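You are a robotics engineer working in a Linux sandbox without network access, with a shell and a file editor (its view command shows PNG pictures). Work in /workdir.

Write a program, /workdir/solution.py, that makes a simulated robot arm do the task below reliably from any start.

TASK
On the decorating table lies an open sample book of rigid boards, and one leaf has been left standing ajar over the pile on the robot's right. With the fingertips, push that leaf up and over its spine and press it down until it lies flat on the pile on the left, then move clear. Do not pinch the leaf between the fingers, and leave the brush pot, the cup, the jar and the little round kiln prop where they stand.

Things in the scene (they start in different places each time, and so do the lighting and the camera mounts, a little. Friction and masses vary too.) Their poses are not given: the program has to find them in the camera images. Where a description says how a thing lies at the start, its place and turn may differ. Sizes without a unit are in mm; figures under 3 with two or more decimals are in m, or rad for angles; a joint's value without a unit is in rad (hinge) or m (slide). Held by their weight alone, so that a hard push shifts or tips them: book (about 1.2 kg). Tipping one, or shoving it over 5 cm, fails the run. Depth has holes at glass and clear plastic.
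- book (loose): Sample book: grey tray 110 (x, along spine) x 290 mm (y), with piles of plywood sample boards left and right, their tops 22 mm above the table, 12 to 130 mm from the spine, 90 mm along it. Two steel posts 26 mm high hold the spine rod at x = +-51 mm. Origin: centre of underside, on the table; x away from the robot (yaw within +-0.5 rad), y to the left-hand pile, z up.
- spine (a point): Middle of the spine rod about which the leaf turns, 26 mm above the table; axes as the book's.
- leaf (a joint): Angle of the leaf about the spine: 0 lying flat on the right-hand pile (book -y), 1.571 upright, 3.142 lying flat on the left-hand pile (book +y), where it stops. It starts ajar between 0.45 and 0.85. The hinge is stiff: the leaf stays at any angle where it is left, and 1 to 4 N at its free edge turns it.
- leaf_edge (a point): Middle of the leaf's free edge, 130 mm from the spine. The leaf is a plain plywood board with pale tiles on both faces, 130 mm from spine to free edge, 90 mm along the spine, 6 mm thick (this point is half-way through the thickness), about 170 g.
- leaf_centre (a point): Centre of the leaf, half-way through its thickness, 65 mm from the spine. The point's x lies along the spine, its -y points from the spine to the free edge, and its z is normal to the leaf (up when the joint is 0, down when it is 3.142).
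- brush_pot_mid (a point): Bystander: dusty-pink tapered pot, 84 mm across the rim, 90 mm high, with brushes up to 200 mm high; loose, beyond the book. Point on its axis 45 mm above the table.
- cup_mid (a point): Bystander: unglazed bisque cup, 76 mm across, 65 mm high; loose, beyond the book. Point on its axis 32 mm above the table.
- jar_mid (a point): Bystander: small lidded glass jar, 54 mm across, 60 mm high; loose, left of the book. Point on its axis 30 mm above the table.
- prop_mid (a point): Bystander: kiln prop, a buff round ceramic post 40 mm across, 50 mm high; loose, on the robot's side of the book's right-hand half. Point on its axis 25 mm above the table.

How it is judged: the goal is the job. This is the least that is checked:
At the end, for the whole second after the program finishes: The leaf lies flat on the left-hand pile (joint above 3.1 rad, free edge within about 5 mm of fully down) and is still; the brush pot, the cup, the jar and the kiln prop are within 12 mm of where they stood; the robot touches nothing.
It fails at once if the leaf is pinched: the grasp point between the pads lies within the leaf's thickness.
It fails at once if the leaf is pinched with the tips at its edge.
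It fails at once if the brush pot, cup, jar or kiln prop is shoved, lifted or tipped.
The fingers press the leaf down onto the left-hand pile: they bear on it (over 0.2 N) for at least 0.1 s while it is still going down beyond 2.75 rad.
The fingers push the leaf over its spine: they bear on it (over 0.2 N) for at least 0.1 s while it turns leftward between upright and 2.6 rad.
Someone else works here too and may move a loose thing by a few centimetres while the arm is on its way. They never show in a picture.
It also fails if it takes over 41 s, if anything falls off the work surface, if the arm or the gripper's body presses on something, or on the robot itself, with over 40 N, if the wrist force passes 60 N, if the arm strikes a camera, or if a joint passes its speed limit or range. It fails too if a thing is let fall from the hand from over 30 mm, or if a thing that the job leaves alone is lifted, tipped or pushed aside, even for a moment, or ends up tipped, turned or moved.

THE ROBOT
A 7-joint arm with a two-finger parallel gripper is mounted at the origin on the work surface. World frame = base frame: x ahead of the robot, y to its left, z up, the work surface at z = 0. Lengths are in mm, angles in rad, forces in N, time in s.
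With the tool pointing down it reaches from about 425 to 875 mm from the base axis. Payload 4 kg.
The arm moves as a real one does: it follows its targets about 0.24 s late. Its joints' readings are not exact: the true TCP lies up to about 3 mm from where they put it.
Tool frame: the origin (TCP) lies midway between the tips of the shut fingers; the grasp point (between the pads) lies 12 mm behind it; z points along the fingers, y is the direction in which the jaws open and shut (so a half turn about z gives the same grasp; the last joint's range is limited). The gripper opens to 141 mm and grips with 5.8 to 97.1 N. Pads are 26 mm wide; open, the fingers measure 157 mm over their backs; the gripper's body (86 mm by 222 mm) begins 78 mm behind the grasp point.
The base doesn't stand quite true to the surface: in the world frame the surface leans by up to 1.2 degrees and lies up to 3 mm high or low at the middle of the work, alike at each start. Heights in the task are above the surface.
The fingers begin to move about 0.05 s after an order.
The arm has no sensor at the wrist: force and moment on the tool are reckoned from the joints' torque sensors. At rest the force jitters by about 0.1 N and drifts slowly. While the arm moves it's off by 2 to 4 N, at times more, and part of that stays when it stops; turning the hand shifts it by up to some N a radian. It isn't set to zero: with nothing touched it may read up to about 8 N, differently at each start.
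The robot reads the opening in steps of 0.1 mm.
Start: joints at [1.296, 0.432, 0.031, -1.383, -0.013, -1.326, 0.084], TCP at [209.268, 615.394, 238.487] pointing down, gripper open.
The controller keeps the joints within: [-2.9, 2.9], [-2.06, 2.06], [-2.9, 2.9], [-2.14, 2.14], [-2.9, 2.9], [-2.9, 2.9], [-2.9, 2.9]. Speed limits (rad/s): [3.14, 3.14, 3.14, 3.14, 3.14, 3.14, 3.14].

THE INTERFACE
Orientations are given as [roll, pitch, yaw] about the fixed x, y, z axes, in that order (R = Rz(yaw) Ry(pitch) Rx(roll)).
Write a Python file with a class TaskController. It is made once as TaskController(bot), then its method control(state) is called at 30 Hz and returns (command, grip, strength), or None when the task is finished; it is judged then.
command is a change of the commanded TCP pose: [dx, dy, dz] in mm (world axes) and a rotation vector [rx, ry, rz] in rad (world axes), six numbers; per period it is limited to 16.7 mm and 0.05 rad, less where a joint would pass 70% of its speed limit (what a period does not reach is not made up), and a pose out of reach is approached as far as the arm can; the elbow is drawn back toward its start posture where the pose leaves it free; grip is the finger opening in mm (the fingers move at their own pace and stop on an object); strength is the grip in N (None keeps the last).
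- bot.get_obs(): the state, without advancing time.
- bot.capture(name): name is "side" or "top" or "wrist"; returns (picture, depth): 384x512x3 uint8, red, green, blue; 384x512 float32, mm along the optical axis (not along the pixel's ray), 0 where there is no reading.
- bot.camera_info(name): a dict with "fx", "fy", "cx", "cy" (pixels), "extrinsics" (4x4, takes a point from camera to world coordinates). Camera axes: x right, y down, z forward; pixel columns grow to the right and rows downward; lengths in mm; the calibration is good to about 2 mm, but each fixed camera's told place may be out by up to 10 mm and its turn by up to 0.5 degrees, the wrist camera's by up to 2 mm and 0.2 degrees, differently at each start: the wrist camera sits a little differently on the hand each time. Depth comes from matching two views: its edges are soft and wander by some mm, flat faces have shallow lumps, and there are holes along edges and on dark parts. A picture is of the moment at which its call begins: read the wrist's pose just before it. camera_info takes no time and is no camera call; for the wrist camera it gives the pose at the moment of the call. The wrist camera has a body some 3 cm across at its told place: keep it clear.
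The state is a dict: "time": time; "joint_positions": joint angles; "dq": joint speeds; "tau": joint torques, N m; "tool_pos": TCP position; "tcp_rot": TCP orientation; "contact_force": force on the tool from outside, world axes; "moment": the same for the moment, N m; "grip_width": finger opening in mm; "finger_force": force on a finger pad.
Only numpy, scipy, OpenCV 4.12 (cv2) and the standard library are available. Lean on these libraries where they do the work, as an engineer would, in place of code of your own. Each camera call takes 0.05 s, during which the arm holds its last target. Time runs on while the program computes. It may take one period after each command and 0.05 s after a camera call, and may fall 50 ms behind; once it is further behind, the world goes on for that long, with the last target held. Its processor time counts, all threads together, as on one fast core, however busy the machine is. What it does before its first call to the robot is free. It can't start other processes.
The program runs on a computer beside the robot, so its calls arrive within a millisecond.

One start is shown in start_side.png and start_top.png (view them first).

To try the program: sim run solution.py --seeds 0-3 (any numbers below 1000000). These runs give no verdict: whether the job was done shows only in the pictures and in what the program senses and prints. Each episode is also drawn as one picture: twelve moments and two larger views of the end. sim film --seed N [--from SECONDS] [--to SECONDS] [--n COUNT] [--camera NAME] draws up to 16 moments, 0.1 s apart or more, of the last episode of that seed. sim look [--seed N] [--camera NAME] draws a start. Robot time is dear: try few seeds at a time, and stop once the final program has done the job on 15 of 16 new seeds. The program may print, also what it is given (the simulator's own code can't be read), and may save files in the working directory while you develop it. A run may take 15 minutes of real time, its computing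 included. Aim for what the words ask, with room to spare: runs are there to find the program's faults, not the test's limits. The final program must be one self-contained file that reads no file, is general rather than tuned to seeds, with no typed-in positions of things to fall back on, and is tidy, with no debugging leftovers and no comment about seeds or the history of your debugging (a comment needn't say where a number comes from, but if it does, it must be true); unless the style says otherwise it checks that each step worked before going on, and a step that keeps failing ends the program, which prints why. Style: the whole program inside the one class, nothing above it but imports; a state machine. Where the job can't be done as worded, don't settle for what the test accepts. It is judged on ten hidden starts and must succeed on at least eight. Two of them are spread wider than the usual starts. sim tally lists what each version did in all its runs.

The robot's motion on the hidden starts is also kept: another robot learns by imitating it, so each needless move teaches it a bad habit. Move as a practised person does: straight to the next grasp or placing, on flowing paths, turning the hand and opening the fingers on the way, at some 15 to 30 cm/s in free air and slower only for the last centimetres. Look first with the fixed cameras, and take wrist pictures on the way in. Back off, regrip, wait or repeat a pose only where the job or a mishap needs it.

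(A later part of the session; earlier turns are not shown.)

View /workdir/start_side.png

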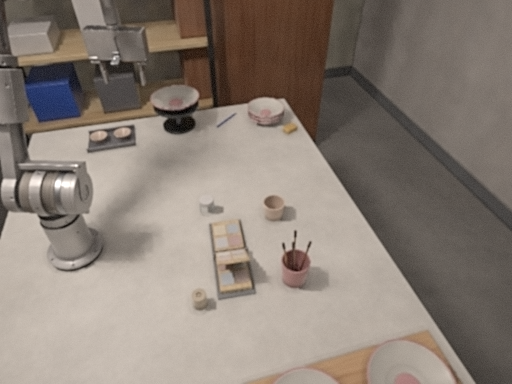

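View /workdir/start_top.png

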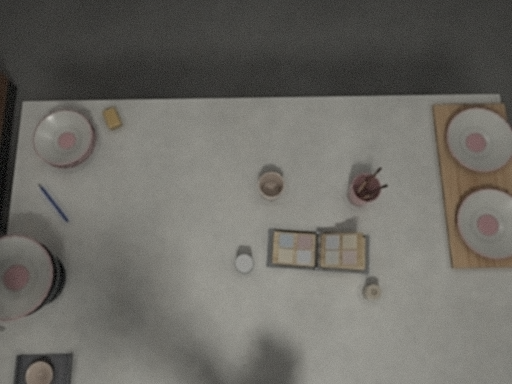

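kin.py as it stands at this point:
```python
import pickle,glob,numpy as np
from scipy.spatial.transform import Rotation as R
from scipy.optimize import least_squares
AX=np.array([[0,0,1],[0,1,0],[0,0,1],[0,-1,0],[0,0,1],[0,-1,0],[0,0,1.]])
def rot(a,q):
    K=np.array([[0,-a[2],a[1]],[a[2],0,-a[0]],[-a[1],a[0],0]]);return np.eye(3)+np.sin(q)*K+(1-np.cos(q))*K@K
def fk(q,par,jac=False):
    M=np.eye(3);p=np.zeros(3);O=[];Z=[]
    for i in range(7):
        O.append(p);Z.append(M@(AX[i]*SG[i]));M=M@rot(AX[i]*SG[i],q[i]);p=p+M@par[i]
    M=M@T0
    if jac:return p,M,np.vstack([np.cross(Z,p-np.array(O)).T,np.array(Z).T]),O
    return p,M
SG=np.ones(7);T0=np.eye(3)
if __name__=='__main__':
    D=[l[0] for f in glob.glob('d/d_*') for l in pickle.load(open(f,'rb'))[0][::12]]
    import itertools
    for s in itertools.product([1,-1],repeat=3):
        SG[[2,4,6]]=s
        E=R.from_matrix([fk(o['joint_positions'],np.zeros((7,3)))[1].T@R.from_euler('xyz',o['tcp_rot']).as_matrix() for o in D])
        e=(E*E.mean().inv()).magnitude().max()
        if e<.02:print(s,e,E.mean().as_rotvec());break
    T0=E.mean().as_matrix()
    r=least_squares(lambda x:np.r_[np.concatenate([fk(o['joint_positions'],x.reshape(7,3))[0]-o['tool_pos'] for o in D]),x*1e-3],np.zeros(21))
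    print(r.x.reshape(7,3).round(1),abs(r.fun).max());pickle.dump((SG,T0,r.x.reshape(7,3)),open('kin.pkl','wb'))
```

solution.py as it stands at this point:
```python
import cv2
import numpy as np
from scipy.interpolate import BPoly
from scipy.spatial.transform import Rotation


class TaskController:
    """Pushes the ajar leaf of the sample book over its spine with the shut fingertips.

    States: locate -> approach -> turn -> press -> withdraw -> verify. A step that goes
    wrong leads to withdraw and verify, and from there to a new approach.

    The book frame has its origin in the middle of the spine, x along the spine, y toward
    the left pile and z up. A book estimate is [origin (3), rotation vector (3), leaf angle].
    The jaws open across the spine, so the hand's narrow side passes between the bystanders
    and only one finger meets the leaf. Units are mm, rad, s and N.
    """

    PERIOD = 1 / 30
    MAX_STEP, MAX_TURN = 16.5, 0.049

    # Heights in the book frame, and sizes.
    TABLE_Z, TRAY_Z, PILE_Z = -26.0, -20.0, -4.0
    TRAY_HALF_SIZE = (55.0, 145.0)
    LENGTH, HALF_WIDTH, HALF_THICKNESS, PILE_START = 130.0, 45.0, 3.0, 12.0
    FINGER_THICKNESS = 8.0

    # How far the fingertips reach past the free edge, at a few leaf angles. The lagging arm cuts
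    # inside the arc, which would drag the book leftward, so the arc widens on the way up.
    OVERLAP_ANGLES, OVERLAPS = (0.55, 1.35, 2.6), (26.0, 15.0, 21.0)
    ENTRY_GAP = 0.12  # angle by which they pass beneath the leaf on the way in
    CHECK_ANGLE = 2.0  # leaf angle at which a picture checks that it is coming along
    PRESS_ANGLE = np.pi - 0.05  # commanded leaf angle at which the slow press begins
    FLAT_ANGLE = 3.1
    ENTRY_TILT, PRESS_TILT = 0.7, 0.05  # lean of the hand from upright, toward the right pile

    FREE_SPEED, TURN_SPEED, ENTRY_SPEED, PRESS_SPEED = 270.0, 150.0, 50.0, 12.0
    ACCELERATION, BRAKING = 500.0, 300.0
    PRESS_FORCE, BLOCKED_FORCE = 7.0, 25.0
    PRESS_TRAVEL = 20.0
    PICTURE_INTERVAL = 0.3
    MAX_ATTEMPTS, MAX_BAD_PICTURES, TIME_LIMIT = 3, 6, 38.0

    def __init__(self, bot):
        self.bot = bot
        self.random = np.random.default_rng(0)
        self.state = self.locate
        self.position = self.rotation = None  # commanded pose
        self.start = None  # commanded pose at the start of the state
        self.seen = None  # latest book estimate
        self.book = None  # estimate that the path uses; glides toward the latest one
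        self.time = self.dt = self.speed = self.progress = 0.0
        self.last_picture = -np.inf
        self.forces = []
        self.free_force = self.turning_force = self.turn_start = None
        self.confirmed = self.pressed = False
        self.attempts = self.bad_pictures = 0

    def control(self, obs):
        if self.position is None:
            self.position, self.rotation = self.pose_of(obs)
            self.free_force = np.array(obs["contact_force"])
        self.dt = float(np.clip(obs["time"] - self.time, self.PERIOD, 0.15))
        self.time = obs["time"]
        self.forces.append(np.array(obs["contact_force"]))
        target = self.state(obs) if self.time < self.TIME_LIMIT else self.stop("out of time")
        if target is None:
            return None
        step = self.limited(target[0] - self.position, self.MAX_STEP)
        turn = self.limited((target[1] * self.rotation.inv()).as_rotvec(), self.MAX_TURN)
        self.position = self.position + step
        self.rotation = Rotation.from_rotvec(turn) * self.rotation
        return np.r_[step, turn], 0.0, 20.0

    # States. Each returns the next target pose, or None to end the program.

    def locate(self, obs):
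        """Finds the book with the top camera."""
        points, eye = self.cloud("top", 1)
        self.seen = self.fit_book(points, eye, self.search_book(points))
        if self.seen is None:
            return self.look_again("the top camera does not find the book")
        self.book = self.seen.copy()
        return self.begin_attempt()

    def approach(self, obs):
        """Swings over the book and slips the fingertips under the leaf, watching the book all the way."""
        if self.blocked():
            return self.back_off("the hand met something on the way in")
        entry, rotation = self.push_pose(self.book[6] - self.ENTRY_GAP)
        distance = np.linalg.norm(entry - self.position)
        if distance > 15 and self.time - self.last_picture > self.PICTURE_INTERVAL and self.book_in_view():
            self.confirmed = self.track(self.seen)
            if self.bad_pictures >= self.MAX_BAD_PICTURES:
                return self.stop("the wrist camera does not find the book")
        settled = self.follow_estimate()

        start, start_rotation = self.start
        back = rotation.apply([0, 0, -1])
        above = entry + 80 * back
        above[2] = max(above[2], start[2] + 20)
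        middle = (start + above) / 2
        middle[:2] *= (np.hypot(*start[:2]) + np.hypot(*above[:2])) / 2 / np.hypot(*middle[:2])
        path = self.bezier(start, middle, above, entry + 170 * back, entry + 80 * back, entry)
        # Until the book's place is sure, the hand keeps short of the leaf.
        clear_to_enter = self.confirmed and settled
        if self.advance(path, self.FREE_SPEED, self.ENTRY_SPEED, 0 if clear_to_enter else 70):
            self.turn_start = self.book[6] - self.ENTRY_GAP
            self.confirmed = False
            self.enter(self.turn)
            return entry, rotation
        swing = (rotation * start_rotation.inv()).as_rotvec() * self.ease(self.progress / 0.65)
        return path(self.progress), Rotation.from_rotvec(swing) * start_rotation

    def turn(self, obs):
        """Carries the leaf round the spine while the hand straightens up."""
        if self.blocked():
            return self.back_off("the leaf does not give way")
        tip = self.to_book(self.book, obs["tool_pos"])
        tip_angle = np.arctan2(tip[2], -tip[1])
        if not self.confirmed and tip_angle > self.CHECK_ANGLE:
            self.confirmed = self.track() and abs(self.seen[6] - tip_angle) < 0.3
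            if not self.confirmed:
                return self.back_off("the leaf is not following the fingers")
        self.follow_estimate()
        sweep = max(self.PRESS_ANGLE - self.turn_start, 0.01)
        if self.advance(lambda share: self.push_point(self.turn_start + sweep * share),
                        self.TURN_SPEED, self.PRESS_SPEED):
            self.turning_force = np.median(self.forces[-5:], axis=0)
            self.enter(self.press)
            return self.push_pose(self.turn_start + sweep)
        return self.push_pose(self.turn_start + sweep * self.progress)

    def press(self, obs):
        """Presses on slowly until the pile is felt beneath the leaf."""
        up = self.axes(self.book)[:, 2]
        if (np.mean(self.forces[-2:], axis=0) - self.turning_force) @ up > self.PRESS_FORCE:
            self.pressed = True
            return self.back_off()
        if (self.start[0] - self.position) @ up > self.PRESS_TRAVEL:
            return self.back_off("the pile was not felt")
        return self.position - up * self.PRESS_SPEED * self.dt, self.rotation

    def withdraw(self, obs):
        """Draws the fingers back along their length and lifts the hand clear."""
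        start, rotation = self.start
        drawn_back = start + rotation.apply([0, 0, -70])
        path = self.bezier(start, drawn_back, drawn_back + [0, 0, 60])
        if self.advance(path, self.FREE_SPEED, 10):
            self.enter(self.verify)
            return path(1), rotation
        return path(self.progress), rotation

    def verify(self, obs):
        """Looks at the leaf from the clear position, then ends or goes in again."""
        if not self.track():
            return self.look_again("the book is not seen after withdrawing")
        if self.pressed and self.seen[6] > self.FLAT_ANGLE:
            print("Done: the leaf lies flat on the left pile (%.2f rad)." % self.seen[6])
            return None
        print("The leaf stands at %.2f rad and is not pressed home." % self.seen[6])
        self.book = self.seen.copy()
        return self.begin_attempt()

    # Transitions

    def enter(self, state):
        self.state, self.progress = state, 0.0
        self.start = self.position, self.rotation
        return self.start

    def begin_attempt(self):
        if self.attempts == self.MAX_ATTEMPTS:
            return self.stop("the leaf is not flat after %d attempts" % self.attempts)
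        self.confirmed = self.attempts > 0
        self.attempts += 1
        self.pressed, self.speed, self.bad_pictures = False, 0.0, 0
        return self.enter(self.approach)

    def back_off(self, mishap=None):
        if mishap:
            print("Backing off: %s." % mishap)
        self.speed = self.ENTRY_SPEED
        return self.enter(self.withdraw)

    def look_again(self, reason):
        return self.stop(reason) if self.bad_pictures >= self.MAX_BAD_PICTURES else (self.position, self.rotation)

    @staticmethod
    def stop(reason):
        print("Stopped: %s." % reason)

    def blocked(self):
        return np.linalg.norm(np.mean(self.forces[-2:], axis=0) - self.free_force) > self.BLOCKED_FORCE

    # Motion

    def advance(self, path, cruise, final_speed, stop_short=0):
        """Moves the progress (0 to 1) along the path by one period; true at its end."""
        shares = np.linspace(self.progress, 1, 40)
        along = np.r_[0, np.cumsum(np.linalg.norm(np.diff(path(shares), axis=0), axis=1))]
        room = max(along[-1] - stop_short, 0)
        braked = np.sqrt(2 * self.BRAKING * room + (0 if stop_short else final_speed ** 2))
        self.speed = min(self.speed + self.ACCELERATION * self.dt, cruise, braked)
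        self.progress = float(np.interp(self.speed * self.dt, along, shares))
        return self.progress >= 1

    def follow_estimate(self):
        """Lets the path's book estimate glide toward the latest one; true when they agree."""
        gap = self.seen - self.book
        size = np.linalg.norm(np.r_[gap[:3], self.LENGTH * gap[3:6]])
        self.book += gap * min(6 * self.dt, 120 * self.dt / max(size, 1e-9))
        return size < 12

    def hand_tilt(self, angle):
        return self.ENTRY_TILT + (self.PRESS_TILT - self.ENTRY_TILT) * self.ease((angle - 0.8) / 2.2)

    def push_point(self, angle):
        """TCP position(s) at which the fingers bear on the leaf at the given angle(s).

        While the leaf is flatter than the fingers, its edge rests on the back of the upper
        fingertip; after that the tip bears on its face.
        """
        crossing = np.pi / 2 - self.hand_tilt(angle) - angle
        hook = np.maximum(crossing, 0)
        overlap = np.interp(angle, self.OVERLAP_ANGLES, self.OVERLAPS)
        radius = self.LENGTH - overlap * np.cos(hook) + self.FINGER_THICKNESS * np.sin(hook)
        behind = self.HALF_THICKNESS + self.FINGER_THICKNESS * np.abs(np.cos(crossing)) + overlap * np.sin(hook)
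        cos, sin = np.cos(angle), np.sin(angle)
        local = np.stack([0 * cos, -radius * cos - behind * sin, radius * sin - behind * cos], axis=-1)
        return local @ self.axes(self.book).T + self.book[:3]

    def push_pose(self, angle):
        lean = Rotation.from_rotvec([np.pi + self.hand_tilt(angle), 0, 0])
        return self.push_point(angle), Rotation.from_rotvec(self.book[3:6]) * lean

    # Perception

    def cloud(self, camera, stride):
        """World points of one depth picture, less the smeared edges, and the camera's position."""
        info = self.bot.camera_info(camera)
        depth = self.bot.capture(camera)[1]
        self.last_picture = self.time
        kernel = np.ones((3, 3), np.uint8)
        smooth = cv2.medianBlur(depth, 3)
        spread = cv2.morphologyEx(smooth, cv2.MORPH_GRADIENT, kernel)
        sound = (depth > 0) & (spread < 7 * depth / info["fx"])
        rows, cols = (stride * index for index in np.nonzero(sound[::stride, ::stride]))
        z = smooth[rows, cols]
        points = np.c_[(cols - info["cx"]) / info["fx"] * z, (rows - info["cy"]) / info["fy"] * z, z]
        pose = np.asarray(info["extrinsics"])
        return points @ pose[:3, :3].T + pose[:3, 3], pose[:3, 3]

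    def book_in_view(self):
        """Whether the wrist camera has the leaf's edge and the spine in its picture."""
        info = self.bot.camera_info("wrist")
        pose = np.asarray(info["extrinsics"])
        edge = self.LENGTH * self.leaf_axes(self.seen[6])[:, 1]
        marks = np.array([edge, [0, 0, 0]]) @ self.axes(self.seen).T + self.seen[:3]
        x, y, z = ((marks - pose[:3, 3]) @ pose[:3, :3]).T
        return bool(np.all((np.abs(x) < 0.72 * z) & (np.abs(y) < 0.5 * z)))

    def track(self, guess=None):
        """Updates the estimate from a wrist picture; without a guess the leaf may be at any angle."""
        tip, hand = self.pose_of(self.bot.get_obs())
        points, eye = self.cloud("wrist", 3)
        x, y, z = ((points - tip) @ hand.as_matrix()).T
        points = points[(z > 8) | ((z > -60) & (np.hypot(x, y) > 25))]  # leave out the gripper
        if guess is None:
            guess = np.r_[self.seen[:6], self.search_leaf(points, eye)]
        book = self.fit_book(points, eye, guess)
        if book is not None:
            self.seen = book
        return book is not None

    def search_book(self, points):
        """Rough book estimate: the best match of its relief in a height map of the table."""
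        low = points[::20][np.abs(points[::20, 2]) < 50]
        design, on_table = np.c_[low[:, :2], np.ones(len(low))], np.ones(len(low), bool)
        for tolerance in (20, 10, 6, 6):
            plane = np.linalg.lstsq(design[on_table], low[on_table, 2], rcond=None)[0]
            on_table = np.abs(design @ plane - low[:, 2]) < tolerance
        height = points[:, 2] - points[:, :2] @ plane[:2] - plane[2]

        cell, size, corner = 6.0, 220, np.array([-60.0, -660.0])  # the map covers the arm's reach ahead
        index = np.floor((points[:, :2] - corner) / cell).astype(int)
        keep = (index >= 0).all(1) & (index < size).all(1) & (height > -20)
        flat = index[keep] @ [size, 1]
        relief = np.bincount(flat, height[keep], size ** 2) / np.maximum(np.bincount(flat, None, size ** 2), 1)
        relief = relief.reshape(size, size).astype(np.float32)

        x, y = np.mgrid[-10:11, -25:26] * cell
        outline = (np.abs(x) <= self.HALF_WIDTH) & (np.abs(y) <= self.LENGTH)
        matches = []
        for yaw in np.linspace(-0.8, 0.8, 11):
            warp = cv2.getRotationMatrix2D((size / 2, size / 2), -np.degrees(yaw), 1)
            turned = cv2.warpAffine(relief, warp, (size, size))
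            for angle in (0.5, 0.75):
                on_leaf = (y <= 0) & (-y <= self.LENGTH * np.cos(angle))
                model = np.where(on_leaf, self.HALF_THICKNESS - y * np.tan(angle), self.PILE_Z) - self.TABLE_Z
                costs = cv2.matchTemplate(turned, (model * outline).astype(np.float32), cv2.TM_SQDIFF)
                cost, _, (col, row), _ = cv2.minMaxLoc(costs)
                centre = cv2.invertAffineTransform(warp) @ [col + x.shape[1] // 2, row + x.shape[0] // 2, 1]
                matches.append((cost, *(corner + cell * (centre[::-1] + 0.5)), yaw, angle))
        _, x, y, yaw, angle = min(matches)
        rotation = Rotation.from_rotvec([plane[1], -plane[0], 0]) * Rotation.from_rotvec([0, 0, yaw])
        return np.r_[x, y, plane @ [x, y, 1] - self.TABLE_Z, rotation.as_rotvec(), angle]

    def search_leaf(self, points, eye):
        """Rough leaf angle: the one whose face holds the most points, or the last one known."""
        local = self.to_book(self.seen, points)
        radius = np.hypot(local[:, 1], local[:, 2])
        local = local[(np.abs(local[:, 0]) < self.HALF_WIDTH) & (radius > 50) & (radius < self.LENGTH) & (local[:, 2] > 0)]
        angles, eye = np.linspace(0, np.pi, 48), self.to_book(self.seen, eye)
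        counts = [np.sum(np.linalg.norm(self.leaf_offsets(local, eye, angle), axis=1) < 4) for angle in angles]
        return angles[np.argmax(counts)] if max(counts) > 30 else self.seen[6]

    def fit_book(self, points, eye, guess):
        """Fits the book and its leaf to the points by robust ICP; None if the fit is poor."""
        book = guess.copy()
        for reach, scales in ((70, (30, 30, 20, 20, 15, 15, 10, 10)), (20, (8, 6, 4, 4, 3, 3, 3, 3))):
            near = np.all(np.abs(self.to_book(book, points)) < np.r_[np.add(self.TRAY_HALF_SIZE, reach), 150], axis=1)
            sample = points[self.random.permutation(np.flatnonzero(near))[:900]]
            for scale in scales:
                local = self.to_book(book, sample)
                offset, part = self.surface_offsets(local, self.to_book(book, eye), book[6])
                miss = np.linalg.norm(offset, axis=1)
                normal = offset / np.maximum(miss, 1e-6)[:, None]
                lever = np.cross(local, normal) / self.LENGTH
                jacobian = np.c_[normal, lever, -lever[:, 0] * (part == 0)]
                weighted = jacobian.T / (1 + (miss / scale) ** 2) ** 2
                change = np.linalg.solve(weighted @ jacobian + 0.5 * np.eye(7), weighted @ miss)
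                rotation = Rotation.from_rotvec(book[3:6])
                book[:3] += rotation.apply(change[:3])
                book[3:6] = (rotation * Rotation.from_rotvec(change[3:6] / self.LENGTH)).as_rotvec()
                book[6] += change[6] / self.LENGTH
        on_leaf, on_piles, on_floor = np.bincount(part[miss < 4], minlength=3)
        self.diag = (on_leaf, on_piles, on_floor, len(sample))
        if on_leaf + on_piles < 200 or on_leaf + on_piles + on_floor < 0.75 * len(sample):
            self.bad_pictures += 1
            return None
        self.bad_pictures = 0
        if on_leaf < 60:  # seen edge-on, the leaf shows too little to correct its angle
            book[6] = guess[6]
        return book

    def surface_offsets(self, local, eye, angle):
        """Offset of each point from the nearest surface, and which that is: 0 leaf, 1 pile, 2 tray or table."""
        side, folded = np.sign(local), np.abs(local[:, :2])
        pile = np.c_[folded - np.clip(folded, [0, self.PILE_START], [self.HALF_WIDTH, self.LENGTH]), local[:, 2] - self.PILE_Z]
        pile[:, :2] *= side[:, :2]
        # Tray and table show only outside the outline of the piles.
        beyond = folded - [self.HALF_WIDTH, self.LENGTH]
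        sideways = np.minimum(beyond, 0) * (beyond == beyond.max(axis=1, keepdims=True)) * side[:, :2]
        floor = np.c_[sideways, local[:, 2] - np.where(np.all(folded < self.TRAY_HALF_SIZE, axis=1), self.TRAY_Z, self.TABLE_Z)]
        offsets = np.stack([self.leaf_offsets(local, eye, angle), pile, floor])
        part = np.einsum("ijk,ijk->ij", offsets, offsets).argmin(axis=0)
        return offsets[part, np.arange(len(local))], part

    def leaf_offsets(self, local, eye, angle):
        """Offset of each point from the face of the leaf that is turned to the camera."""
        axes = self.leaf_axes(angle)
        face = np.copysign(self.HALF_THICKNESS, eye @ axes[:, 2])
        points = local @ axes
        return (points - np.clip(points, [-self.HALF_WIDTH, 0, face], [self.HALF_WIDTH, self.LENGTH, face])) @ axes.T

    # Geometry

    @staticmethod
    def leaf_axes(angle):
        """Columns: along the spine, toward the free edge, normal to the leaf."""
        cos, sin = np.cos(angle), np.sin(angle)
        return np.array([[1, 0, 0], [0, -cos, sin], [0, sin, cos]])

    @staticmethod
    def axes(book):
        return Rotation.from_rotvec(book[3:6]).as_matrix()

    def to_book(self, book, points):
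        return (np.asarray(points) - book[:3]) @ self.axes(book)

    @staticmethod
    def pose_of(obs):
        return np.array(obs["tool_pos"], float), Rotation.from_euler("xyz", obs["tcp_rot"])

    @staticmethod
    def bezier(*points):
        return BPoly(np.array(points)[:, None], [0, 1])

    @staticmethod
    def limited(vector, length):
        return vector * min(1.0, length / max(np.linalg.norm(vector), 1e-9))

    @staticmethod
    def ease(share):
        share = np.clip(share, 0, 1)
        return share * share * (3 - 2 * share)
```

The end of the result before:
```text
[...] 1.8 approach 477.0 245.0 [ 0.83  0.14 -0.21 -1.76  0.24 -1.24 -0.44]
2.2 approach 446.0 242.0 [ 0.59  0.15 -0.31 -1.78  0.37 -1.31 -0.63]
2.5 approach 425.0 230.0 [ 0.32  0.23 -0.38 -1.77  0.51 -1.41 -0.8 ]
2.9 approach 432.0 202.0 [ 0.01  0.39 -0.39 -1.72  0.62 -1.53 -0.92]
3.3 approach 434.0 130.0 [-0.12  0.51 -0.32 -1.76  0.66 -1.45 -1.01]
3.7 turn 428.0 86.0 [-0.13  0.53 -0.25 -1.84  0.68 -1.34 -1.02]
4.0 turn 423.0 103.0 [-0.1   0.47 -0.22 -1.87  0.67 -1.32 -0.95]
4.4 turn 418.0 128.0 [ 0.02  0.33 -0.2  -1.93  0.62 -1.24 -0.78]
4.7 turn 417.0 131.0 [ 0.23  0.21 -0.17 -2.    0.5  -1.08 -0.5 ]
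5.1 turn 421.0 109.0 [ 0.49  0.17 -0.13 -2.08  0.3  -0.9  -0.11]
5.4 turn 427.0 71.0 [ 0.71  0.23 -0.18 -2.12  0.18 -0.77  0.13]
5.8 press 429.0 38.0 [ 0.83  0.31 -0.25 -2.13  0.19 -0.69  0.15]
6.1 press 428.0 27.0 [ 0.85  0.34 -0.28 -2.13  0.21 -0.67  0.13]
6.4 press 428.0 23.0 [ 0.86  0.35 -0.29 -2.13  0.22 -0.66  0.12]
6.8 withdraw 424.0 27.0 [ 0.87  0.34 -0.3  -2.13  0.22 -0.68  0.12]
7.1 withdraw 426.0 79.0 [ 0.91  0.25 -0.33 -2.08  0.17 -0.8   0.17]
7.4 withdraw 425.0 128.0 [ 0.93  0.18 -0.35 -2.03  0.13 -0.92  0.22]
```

```bash
cd /workdir; python3 - <<'E'
s=open('solution.py').read()
s=s.replace("""        lean = Rotation.from_rotvec([np.pi + self.hand_tilt(angle), 0, 0])
        return self.push_point(angle), Rotation.from_rotvec(self.book[3:6]) * lean
""","""        point, lean = self.push_point(angle), Rotation.from_rotvec([np.pi + self.hand_tilt(angle), 0, 0])
        return point, self.within_reach(point, Rotation.from_rotvec(self.book[3:6]) * lean)

    def within_reach(self, point, rotation):
        \"\"\"Leans the hand about its tips where the elbow would otherwise be too folded or too straight.\"\"\"
        hand = rotation.apply([0, 0, -self.HAND_LENGTH])
        wrist = point + hand
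        radius = np.hypot(*wrist[:2])
        allowed = np.sqrt(np.maximum(np.square(self.WRIST_REACH) - (wrist[2] - self.SHOULDER_HEIGHT) ** 2, 0))
        leaned = hand[:2] + wrist[:2] * (np.clip(radius, *allowed) / radius - 1)
        leaned = np.r_[leaned, np.sqrt(max(self.HAND_LENGTH ** 2 - leaned @ leaned, 0))]
        return Rotation.align_vectors(leaned, hand)[0] * rotation
""")
s=s.replace("""    MAX_STEP, MAX_TURN = 16.5, 0.049
""","""    MAX_STEP, MAX_TURN = 16.5, 0.049
    SHOULDER_HEIGHT, HAND_LENGTH = 243.0, 362.0  # the hand's length runs from wrist joint to TCP
    WRIST_REACH = (470.0, 900.0)  # distances from the shoulder that leave the elbow some room
""")
open('solution.py','w').write(s)
E
cat > reach.py <<'E'
import kin,pickle,numpy as np,sys
from scipy.spatial.transform import Rotation as R
from solution import TaskController as T
from multiprocessing import Pool
kin.SG,kin.T0,par=pickle.load(open('kin.pkl','rb'))
q0=np.array([1.296,.432,.031,-1.383,-.013,-1.326,.084]);lim=np.array([2.9,2.06,2.9,2.14,2.9,2.9,2.9])
def run(a):
    x,y,yaw,th,lean=a;b=np.array([x,y,24,0,0,yaw,th])
    class S(T):
        def locate(s,o):s.seen=b.copy();s.book=b.copy();return s.begin_attempt()
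        def book_in_view(s):return True
        def track(s,g=None):
            if g is None:s.seen[6]=2.05
            return True
    if not lean:S.WRIST_REACH=(0,5000)
    c=S(None);q=q0.copy();t=0;e=0;j4=[];sp=0;low=1e9;cam=-1e9
    while c.state.__name__!='press':
        p,M=kin.fk(q,par)
        if c.control(dict(time=t,tool_pos=p if c.position is None else c.position,tcp_rot=R.from_matrix(M).as_euler('xyz'),contact_force=np.zeros(3))) is None:break
        t+=1/30;qa=q.copy()
        for i in range(3):
            p,M,J,O=kin.fk(q,par,True);J[:3]/=1e3
            d=np.r_[(c.position-p)/1e3,(c.rotation*R.from_matrix(M).inv()).as_rotvec()]
            Ji=J.T@np.linalg.inv(J@J.T+1e-5*np.eye(6));q=np.clip(q+Ji@d+(np.eye(7)-Ji@J)@(q0-q)*.006,-lim,lim)
        e=max(e,np.linalg.norm(kin.fk(q,par)[0]-c.position));j4.append(q[3]);sp=max(sp,abs(q-qa).max()*30/3.14)
        B=c.to_book(b,c.position+c.rotation.apply([[i,j,-90] for i in(-43,43) for j in(-111,111)]));low=min(low,B[:,2].min()+26)
        k=c.to_book(b,c.position+c.rotation.apply([83,-14,-190]))
        if k[2]+26<225:cam=max(cam,k[0])
    return 'x%4d y%5d yaw%5.2f lean%d  err%5.1f j4 %.2f..%.2f speed%.2f lowbody%3.0f camx%4.0f t%.1f'%(x,y,yaw,lean,e,min(j4),max(j4),sp,low,max(cam,0),t)
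A=[(x,y,w,.45,l) for x,y in[(370,100),(400,0),(420,-200),(401,117),(720,-150),(620,-250),(740,50),(700,320)] for w in(-.55,0,.55) for l in(0,1)]
with Pool(4) as p:print('\n'.join(p.map(run,A)))
E
OMP_NUM_THREADS=1 python3 reach.py
```

```text
x 370 y  100 yaw-0.55 lean0  err221.4 j4 -2.14..-1.38 speed0.93 lowbody 38 camx  83 t6.0
x 370 y  100 yaw-0.55 lean1  err  0.0 j4 -2.03..-1.38 speed0.58 lowbody-38 camx 212 t6.1
x 370 y  100 yaw 0.00 lean0  err  0.0 j4 -2.11..-1.38 speed0.41 lowbody 38 camx  83 t6.1
x 370 y  100 yaw 0.00 lean1  err  0.0 j4 -2.05..-1.38 speed0.41 lowbody 30 camx  96 t6.1
x 370 y  100 yaw 0.55 lean0  err 53.2 j4 -2.14..-1.38 speed0.33 lowbody 38 camx  83 t6.1
x 370 y  100 yaw 0.55 lean1  err  0.0 j4 -2.08..-1.38 speed0.31 lowbody 38 camx 121 t6.1
x 400 y    0 yaw-0.55 lean0  err 90.8 j4 -2.14..-1.38 speed1.78 lowbody 38 camx  83 t6.3
x 400 y    0 yaw-0.55 lean1  err  0.0 j4 -2.01..-1.38 speed0.45 lowbody  4 camx 145 t6.4
x 400 y    0 yaw 0.00 lean0  err  0.0 j4 -2.12..-1.38 speed0.35 lowbody 38 camx  83 t6.5
x 400 y    0 yaw 0.00 lean1  err  0.0 j4 -2.04..-1.38 speed0.34 lowbody 38 camx 101 t6.5
x 400 y    0 yaw 0.55 lean0  err 59.0 j4 -2.14..-1.36 speed0.27 lowbody 38 camx  83 t6.5
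x 400 y    0 yaw 0.55 lean1  err  0.0 j4 -2.07..-1.36 speed0.27 lowbody 38 camx 123 t6.5
x 420 y -200 yaw-0.55 lean0  err  0.0 j4 -1.93..-1.38 speed0.36 lowbody 38 camx  83 t7.1
x 420 y -200 yaw-0.55 lean1  err  0.0 j4 -1.93..-1.38 speed0.36 lowbody 38 camx  83 t7.1
x 420 y -200 yaw 0.00 lean0  err  0.0 j4 -2.06..-1.25 speed0.26 lowbody 38 camx  83 t7.3
x 420 y -200 yaw 0.00 lean1  err  0.0 j4 -2.03..-1.25 speed0.26 lowbody 38 camx  89 t7.3
x 420 y -200 yaw 0.55 lean0  err 19.9 j4 -2.14..-0.93 speed0.26 lowbody 38 camx  83 t7.2
x 420 y -200 yaw 0.55 lean1  err  0.0 j4 -2.06..-0.93 speed0.26 lowbody 38 camx 101 t7.2
x 401 y  117 yaw-0.55 lean0  err207.0 j4 -2.14..-1.38 speed0.76 lowbody 38 camx  83 t5.9
x 401 y  117 yaw-0.55 lean1  err  0.0 j4 -2.01..-1.38 speed0.51 lowbody-18 camx 207 t6.1
x 401 y  117 yaw 0.00 lean0  err  0.0 j4 -2.03..-1.38 speed0.38 lowbody 38 camx  83 t6.1
x 401 y  117 yaw 0.00 lean1  err  0.0 j4 -2.03..-1.38 speed0.38 lowbody 37 camx  84 t6.1
x 401 y  117 yaw 0.55 lean0  err 13.6 j4 -2.14..-1.38 speed0.30 lowbody 38 camx  83 t6.1
x 401 y  117 yaw 0.55 lean1  err  0.0 j4 -2.07..-1.38 speed0.30 lowbody 38 camx 104 t6.1
x 720 y -150 yaw-0.55 lean0  err  0.0 j4 -1.64..-1.13 speed0.21 lowbody 38 camx  83 t7.2
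x 720 y -150 yaw-0.55 lean1  err  0.0 j4 -1.64..-1.13 speed0.21 lowbody 38 camx  83 t7.2
x 720 y -150 yaw 0.00 lean0  err  0.0 j4 -1.56..-0.56 speed0.20 lowbody 38 camx  83 t7.4
x 720 y -150 yaw 0.00 lean1  err  0.0 j4 -1.56..-0.56 speed0.20 lowbody 38 camx  83 t7.4
x 720 y -150 yaw 0.55 lean0  err1187.1 j4 -2.14..2.14 speed55.41 lowbody 38 camx  83 t7.5
x 720 y -150 yaw 0.55 lean1  err  0.0 j4 -1.52..-0.38 speed0.38 lowbody 72 camx  83 t7.4
x 620 y -250 yaw-0.55 lean0  err  0.0 j4 -1.72..-1.28 speed0.23 lowbody 38 camx  83 t7.4
x 620 y -250 yaw-0.55 lean1  err  0.0 j4 -1.72..-1.28 speed0.23 lowbody 38 camx  83 t7.4
x 620 y -250 yaw 0.00 lean0  err  0.0 j4 -1.63..-0.60 speed0.22 lowbody 38 camx  83 t7.6
x 620 y -250 yaw 0.00 lean1  err  0.0 j4 -1.63..-0.60 speed0.22 lowbody 38 camx  83 t7.6
x 620 y -250 yaw 0.55 lean0  err1130.3 j4 -2.14..1.18 speed48.00 lowbody 38 camx  83 t7.7
x 620 y -250 yaw 0.55 lean1  err  0.0 j4 -1.70..-0.27 speed0.37 lowbody 65 camx  83 t7.6
x 740 y   50 yaw-0.55 lean0  err  0.0 j4 -1.61..-1.03 speed0.27 lowbody 38 camx  83 t6.6
x 740 y   50 yaw-0.55 lean1  err  0.0 j4 -1.61..-1.03 speed0.27 lowbody 38 camx  83 t6.6
x 740 y   50 yaw 0.00 lean0  err  0.0 j4 -1.50..-0.97 speed0.19 lowbody 38 camx  83 t6.9
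x 740 y   50 yaw 0.00 lean1  err  0.0 j4 -1.50..-0.97 speed0.19 lowbody 38 camx  83 t6.9
x 740 y   50 yaw 0.55 lean0  err297.7 j4 -1.44..1.72 speed27.48 lowbody 38 camx  83 t7.0
x 740 y   50 yaw 0.55 lean1  err  0.0 j4 -1.45..-0.38 speed0.28 lowbody 53 camx  83 t6.9
x 700 y  320 yaw-0.55 lean0  err  0.0 j4 -1.87..-0.83 speed0.35 lowbody 38 camx  83 t5.7
x 700 y  320 yaw-0.55 lean1  err  0.0 j4 -1.87..-0.83 speed0.35 lowbody 38 camx  83 t5.7
x 700 y  320 yaw 0.00 lean0  err  0.0 j4 -1.44..-1.01 speed0.23 lowbody 38 camx  83 t6.0
x 700 y  320 yaw 0.00 lean1  err  0.0 j4 -1.44..-1.01 speed0.23 lowbody 38 camx  83 t6.0
x 700 y  320 yaw 0.55 lean0  err  0.0 j4 -1.39..-0.54 speed0.22 lowbody 38 camx  83 t6.2
x 700 y  320 yaw 0.55 lean1  err  0.0 j4 -1.39..-0.54 speed0.22 lowbody 38 camx  83 t6.2
```

```bash
cd /workdir; python3 - <<'E'
s=open('solution.py').read()
def rep(a,b):
    global s
    assert s.count(a)==1,a
    s=s.replace(a,b)
rep("(470.0, 900.0)","(465.0, 885.0)")
rep("""    ENTRY_GAP = 0.12  # angle by which they pass beneath the leaf on the way in
""","""    RUN_UP = 0.11  # the turning arc starts this angle beneath the leaf
    ENTRY_GAP = 15.0  # room between finger and free edge on the way in
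""")
rep("""    ENTRY_TILT, PRESS_TILT = 0.7, 0.05  # lean of the hand from upright, toward the right pile
""","""    FULL_TILT, PRESS_TILT = 0.7, 0.05  # tilt of the hand from upright, toward the right pile
""")
rep("self.free_force = self.turning_force = self.turn_start = None","self.free_force = self.turning_force = None\n        self.entry_tilt = self.FULL_TILT")
rep("""        entry, rotation = self.push_pose(self.book[6] - self.ENTRY_GAP)
        distance = np.linalg.norm(entry - self.position)
""","""        distance = np.linalg.norm(self.push_point(self.book[6] - self.RUN_UP) - self.position)
""")
rep("""        back = rotation.apply([0, 0, -1])
""","""        entry, rotation = self.push_pose(self.book[6] - self.RUN_UP)
        back = self.axes(self.book) @ [0, -np.sin(self.FULL_TILT), np.cos(self.FULL_TILT)]
""")
rep("""            self.turn_start = self.book[6] - self.ENTRY_GAP
""","")
rep("""        return path(self.progress), Rotation.from_rotvec(swing) * start_rotation
""","""        point = path(self.progress)
        return point, self.within_reach(point, Rotation.from_rotvec(swing) * start_rotation)
""")
rep("""        sweep = max(self.PRESS_ANGLE - self.turn_start, 0.01)
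        if self.advance(lambda share: self.push_point(self.turn_start + sweep * share),
                        self.TURN_SPEED, self.PRESS_SPEED):
            self.turning_force = np.median(self.forces[-5:], axis=0)
            self.enter(self.press)
            return self.push_pose(self.turn_start + sweep)
        return self.push_pose(self.turn_start + sweep * self.progress)
""","""        first = self.book[6] - self.RUN_UP
        sweep = max(self.PRESS_ANGLE - first, 0.01)
        if self.advance(lambda share: self.push_point(first + sweep * share), self.TURN_SPEED, self.PRESS_SPEED):
            self.turning_force = np.median(self.forces[-5:], axis=0)
            self.enter(self.press)
            return self.push_pose(first + sweep)
        return self.push_pose(first + sweep * self.progress)
""")
rep("""        self.follow_estimate()
        first""","""        self.follow_estimate(with_leaf=False)
        first""")
rep("""    def follow_estimate(self):
        \"\"\"Lets the path's book estimate glide toward the latest one; true when they agree.\"\"\"
        gap = self.seen - self.book
        size = np.linalg.norm(np.r_[gap[:3], self.LENGTH * gap[3:6]])
""","""    def follow_estimate(self, with_leaf=True):
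        \"\"\"Lets the path's book estimate glide toward the latest one; true when they agree.\"\"\"
        gap = self.seen - self.book
        gap[6] *= with_leaf
        size = np.linalg.norm(np.r_[gap[:3], self.LENGTH * gap[3:]])
""")
rep("""        self.pressed, self.speed, self.bad_pictures = False, 0.0, 0
""","""        self.pressed, self.speed, self.bad_pictures = False, 0.0, 0
        self.entry_tilt = self.choose_tilt()
""")
rep("""    def hand_tilt(self, angle):
        return self.ENTRY_TILT + (self.PRESS_TILT - self.ENTRY_TILT) * self.ease((angle - 0.8) / 2.2)
""","""    def choose_tilt(self):
        \"\"\"Tilt for the way in: full if the arm can hold it without leaning, else more upright.\"\"\"
        entry = self.push_point(self.book[6] - self.RUN_UP)

        def cost(tilt):
            rotation = self.hand_rotation(tilt)
            return (self.within_reach(entry, rotation) * rotation.inv()).magnitude() - 0.15 * tilt

        return min(np.linspace(self.PRESS_TILT, self.FULL_TILT, 14), key=cost)

    def hand_tilt(self, angle):
        return self.entry_tilt + (self.PRESS_TILT - self.entry_tilt) * self.ease((angle - 0.8) / 2.2)

    def hand_rotation(self, tilt):
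        return Rotation.from_rotvec(self.book[3:6]) * Rotation.from_rotvec([np.pi + tilt, 0, 0])
""")
rep("""        cos, sin = np.cos(angle), np.sin(angle)
        local = np.stack([0 * cos, -radius * cos - behind * sin, radius * sin - behind * cos], axis=-1)
""","""        # An upright finger gains little room from the run-up, so it also stands off from the edge.
        lacking = np.maximum(self.ENTRY_GAP - self.RUN_UP * self.LENGTH * np.cos(hook), 0)
        stand_off = lacking * np.clip((self.book[6] - angle) / self.RUN_UP, 0, 1)
        cos, sin = np.cos(angle), np.sin(angle)
        local = np.stack([0 * cos, -radius * cos - behind * sin - stand_off, radius * sin - behind * cos], axis=-1)
""")
rep("""        point, lean = self.push_point(angle), Rotation.from_rotvec([np.pi + self.hand_tilt(angle), 0, 0])
        return point, self.within_reach(point, Rotation.from_rotvec(self.book[3:6]) * lean)
""","""        point = self.push_point(angle)
        return point, self.within_reach(point, self.hand_rotation(self.hand_tilt(angle)))
""")
open('solution.py','w').write(s)
r=open('reach.py').read()
r=r.replace("for l in(0,1)","for l in(1,)").replace("(401,117),","(401,117),(456,250),(400,250),(520,200),").replace("t%.1f'%","t%.1f tilt%.2f'%").replace("max(cam,0),t)","max(cam,0),t,c.entry_tilt)")
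open('reach.py','w').write(r)
E
OMP_NUM_THREADS=1 python3 reach.py
for s in $(seq 100 135); do f=$(sim look --seed $s --camera top | sed 's/picture: //'); mv $f d/look_$s.png; done
python3 - <<'E'
import cv2,numpy as np
t=[]
for s in range(100,136):
    a=cv2.imread(f'/workdir/d/look_{s}.png');a=cv2.resize(a,(320,240));cv2.putText(a,str(s),(5,20),0,.7,(0,255,255),2);t.append(a)
cv2.imwrite('/workdir/pics/a.png',np.vstack([np.hstack(t[i:i+6]) for i in range(0,36,6)]))
E
```

View /workdir/pics/a.png

```text
x 370 y  100 yaw-0.55 lean1  err  0.0 j4 -2.05..-1.38 speed0.28 lowbody 92 camx 151 t6.1 tilt0.05
x 370 y  100 yaw 0.00 lean1  err  0.0 j4 -2.06..-1.38 speed0.41 lowbody 34 camx  94 t6.1 tilt0.70
x 370 y  100 yaw 0.55 lean1  err  0.0 j4 -2.09..-1.38 speed0.32 lowbody 39 camx 119 t6.1 tilt0.70
x 400 y    0 yaw-0.55 lean1  err  0.0 j4 -2.02..-1.38 speed0.45 lowbody  5 camx 127 t6.4 tilt0.70
x 400 y    0 yaw 0.00 lean1  err  0.0 j4 -2.05..-1.38 speed0.35 lowbody 39 camx  98 t6.5 tilt0.70
x 400 y    0 yaw 0.55 lean1  err  0.0 j4 -2.09..-1.35 speed0.27 lowbody 39 camx 120 t6.5 tilt0.70
x 420 y -200 yaw-0.55 lean1  err  0.0 j4 -1.93..-1.38 speed0.36 lowbody 39 camx  83 t7.1 tilt0.70
x 420 y -200 yaw 0.00 lean1  err  0.0 j4 -2.05..-1.25 speed0.26 lowbody 39 camx  86 t7.3 tilt0.70
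x 420 y -200 yaw 0.55 lean1  err  0.0 j4 -2.07..-0.92 speed0.26 lowbody 39 camx  99 t7.3 tilt0.70
x 401 y  117 yaw-0.55 lean1  err  0.0 j4 -2.04..-1.38 speed0.20 lowbody101 camx 137 t6.1 tilt0.05
x 401 y  117 yaw 0.00 lean1  err  0.0 j4 -2.03..-1.38 speed0.38 lowbody 39 camx  83 t6.1 tilt0.70
x 401 y  117 yaw 0.55 lean1  err  0.0 j4 -2.09..-1.38 speed0.30 lowbody 39 camx 102 t6.1 tilt0.70
x 456 y  250 yaw-0.55 lean1  err  0.0 j4 -2.05..-1.38 speed0.25 lowbody119 camx  99 t5.7 tilt0.05
x 456 y  250 yaw 0.00 lean1  err  0.0 j4 -1.97..-1.38 speed0.35 lowbody 39 camx  83 t5.7 tilt0.70
x 456 y  250 yaw 0.55 lean1  err  0.0 j4 -1.89..-1.38 speed0.26 lowbody 39 camx  83 t5.8 tilt0.70
x 400 y  250 yaw-0.55 lean1  err  0.0 j4 -2.06..-1.38 speed0.26 lowbody102 camx 117 t5.6 tilt0.05
x 400 y  250 yaw 0.00 lean1  err  0.0 j4 -2.01..-1.38 speed0.40 lowbody 27 camx 107 t5.7 tilt0.70
x 400 y  250 yaw 0.55 lean1  err  0.0 j4 -1.99..-1.38 speed0.30 lowbody 39 camx  83 t5.7 tilt0.70
x 520 y  200 yaw-0.55 lean1  err  0.0 j4 -2.03..-1.38 speed0.24 lowbody119 camx  83 t5.9 tilt0.10
x 520 y  200 yaw 0.00 lean1  err  0.0 j4 -1.80..-1.38 speed0.30 lowbody 39 camx  83 t6.0 tilt0.70
x 520 y  200 yaw 0.55 lean1  err  0.0 j4 -1.83..-1.22 speed0.22 lowbody 39 camx  83 t6.0 tilt0.70
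x 720 y -150 yaw-0.55 lean1  err  0.0 j4 -1.64..-1.13 speed0.21 lowbody 39 camx  83 t7.2 tilt0.70
x 720 y -150 yaw 0.00 lean1  err  0.0 j4 -1.56..-0.71 speed0.21 lowbody 39 camx  83 t7.4 tilt0.70
x 720 y -150 yaw 0.55 lean1  err  0.0 j4 -1.50..-0.76 speed0.21 lowbody113 camx  83 t7.7 tilt0.15
x 620 y -250 yaw-0.55 lean1  err  0.0 j4 -1.72..-1.27 speed0.23 lowbody 39 camx  83 t7.4 tilt0.70
x 620 y -250 yaw 0.00 lean1  err  0.0 j4 -1.63..-0.70 speed0.22 lowbody 39 camx  83 t7.6 tilt0.70
x 620 y -250 yaw 0.55 lean1  err  0.0 j4 -1.70..-0.73 speed0.25 lowbody 89 camx  83 t7.8 tilt0.35
x 740 y   50 yaw-0.55 lean1  err  0.0 j4 -1.62..-1.03 speed0.27 lowbody 39 camx  83 t6.6 tilt0.70
x 740 y   50 yaw 0.00 lean1  err  0.0 j4 -1.50..-0.96 speed0.19 lowbody 39 camx  83 t6.9 tilt0.70
x 740 y   50 yaw 0.55 lean1  err  0.0 j4 -1.45..-0.75 speed0.22 lowbody 93 camx  83 t7.1 tilt0.30
x 700 y  320 yaw-0.55 lean1  err  0.0 j4 -1.87..-0.83 speed0.35 lowbody 39 camx  83 t5.7 tilt0.70
x 700 y  320 yaw 0.00 lean1  err  0.0 j4 -1.44..-1.01 speed0.23 lowbody 39 camx  83 t6.0 tilt0.70
x 700 y  320 yaw 0.55 lean1  err  0.0 j4 -1.39..-0.74 speed0.21 lowbody 39 camx  83 t6.2 tilt0.70
```

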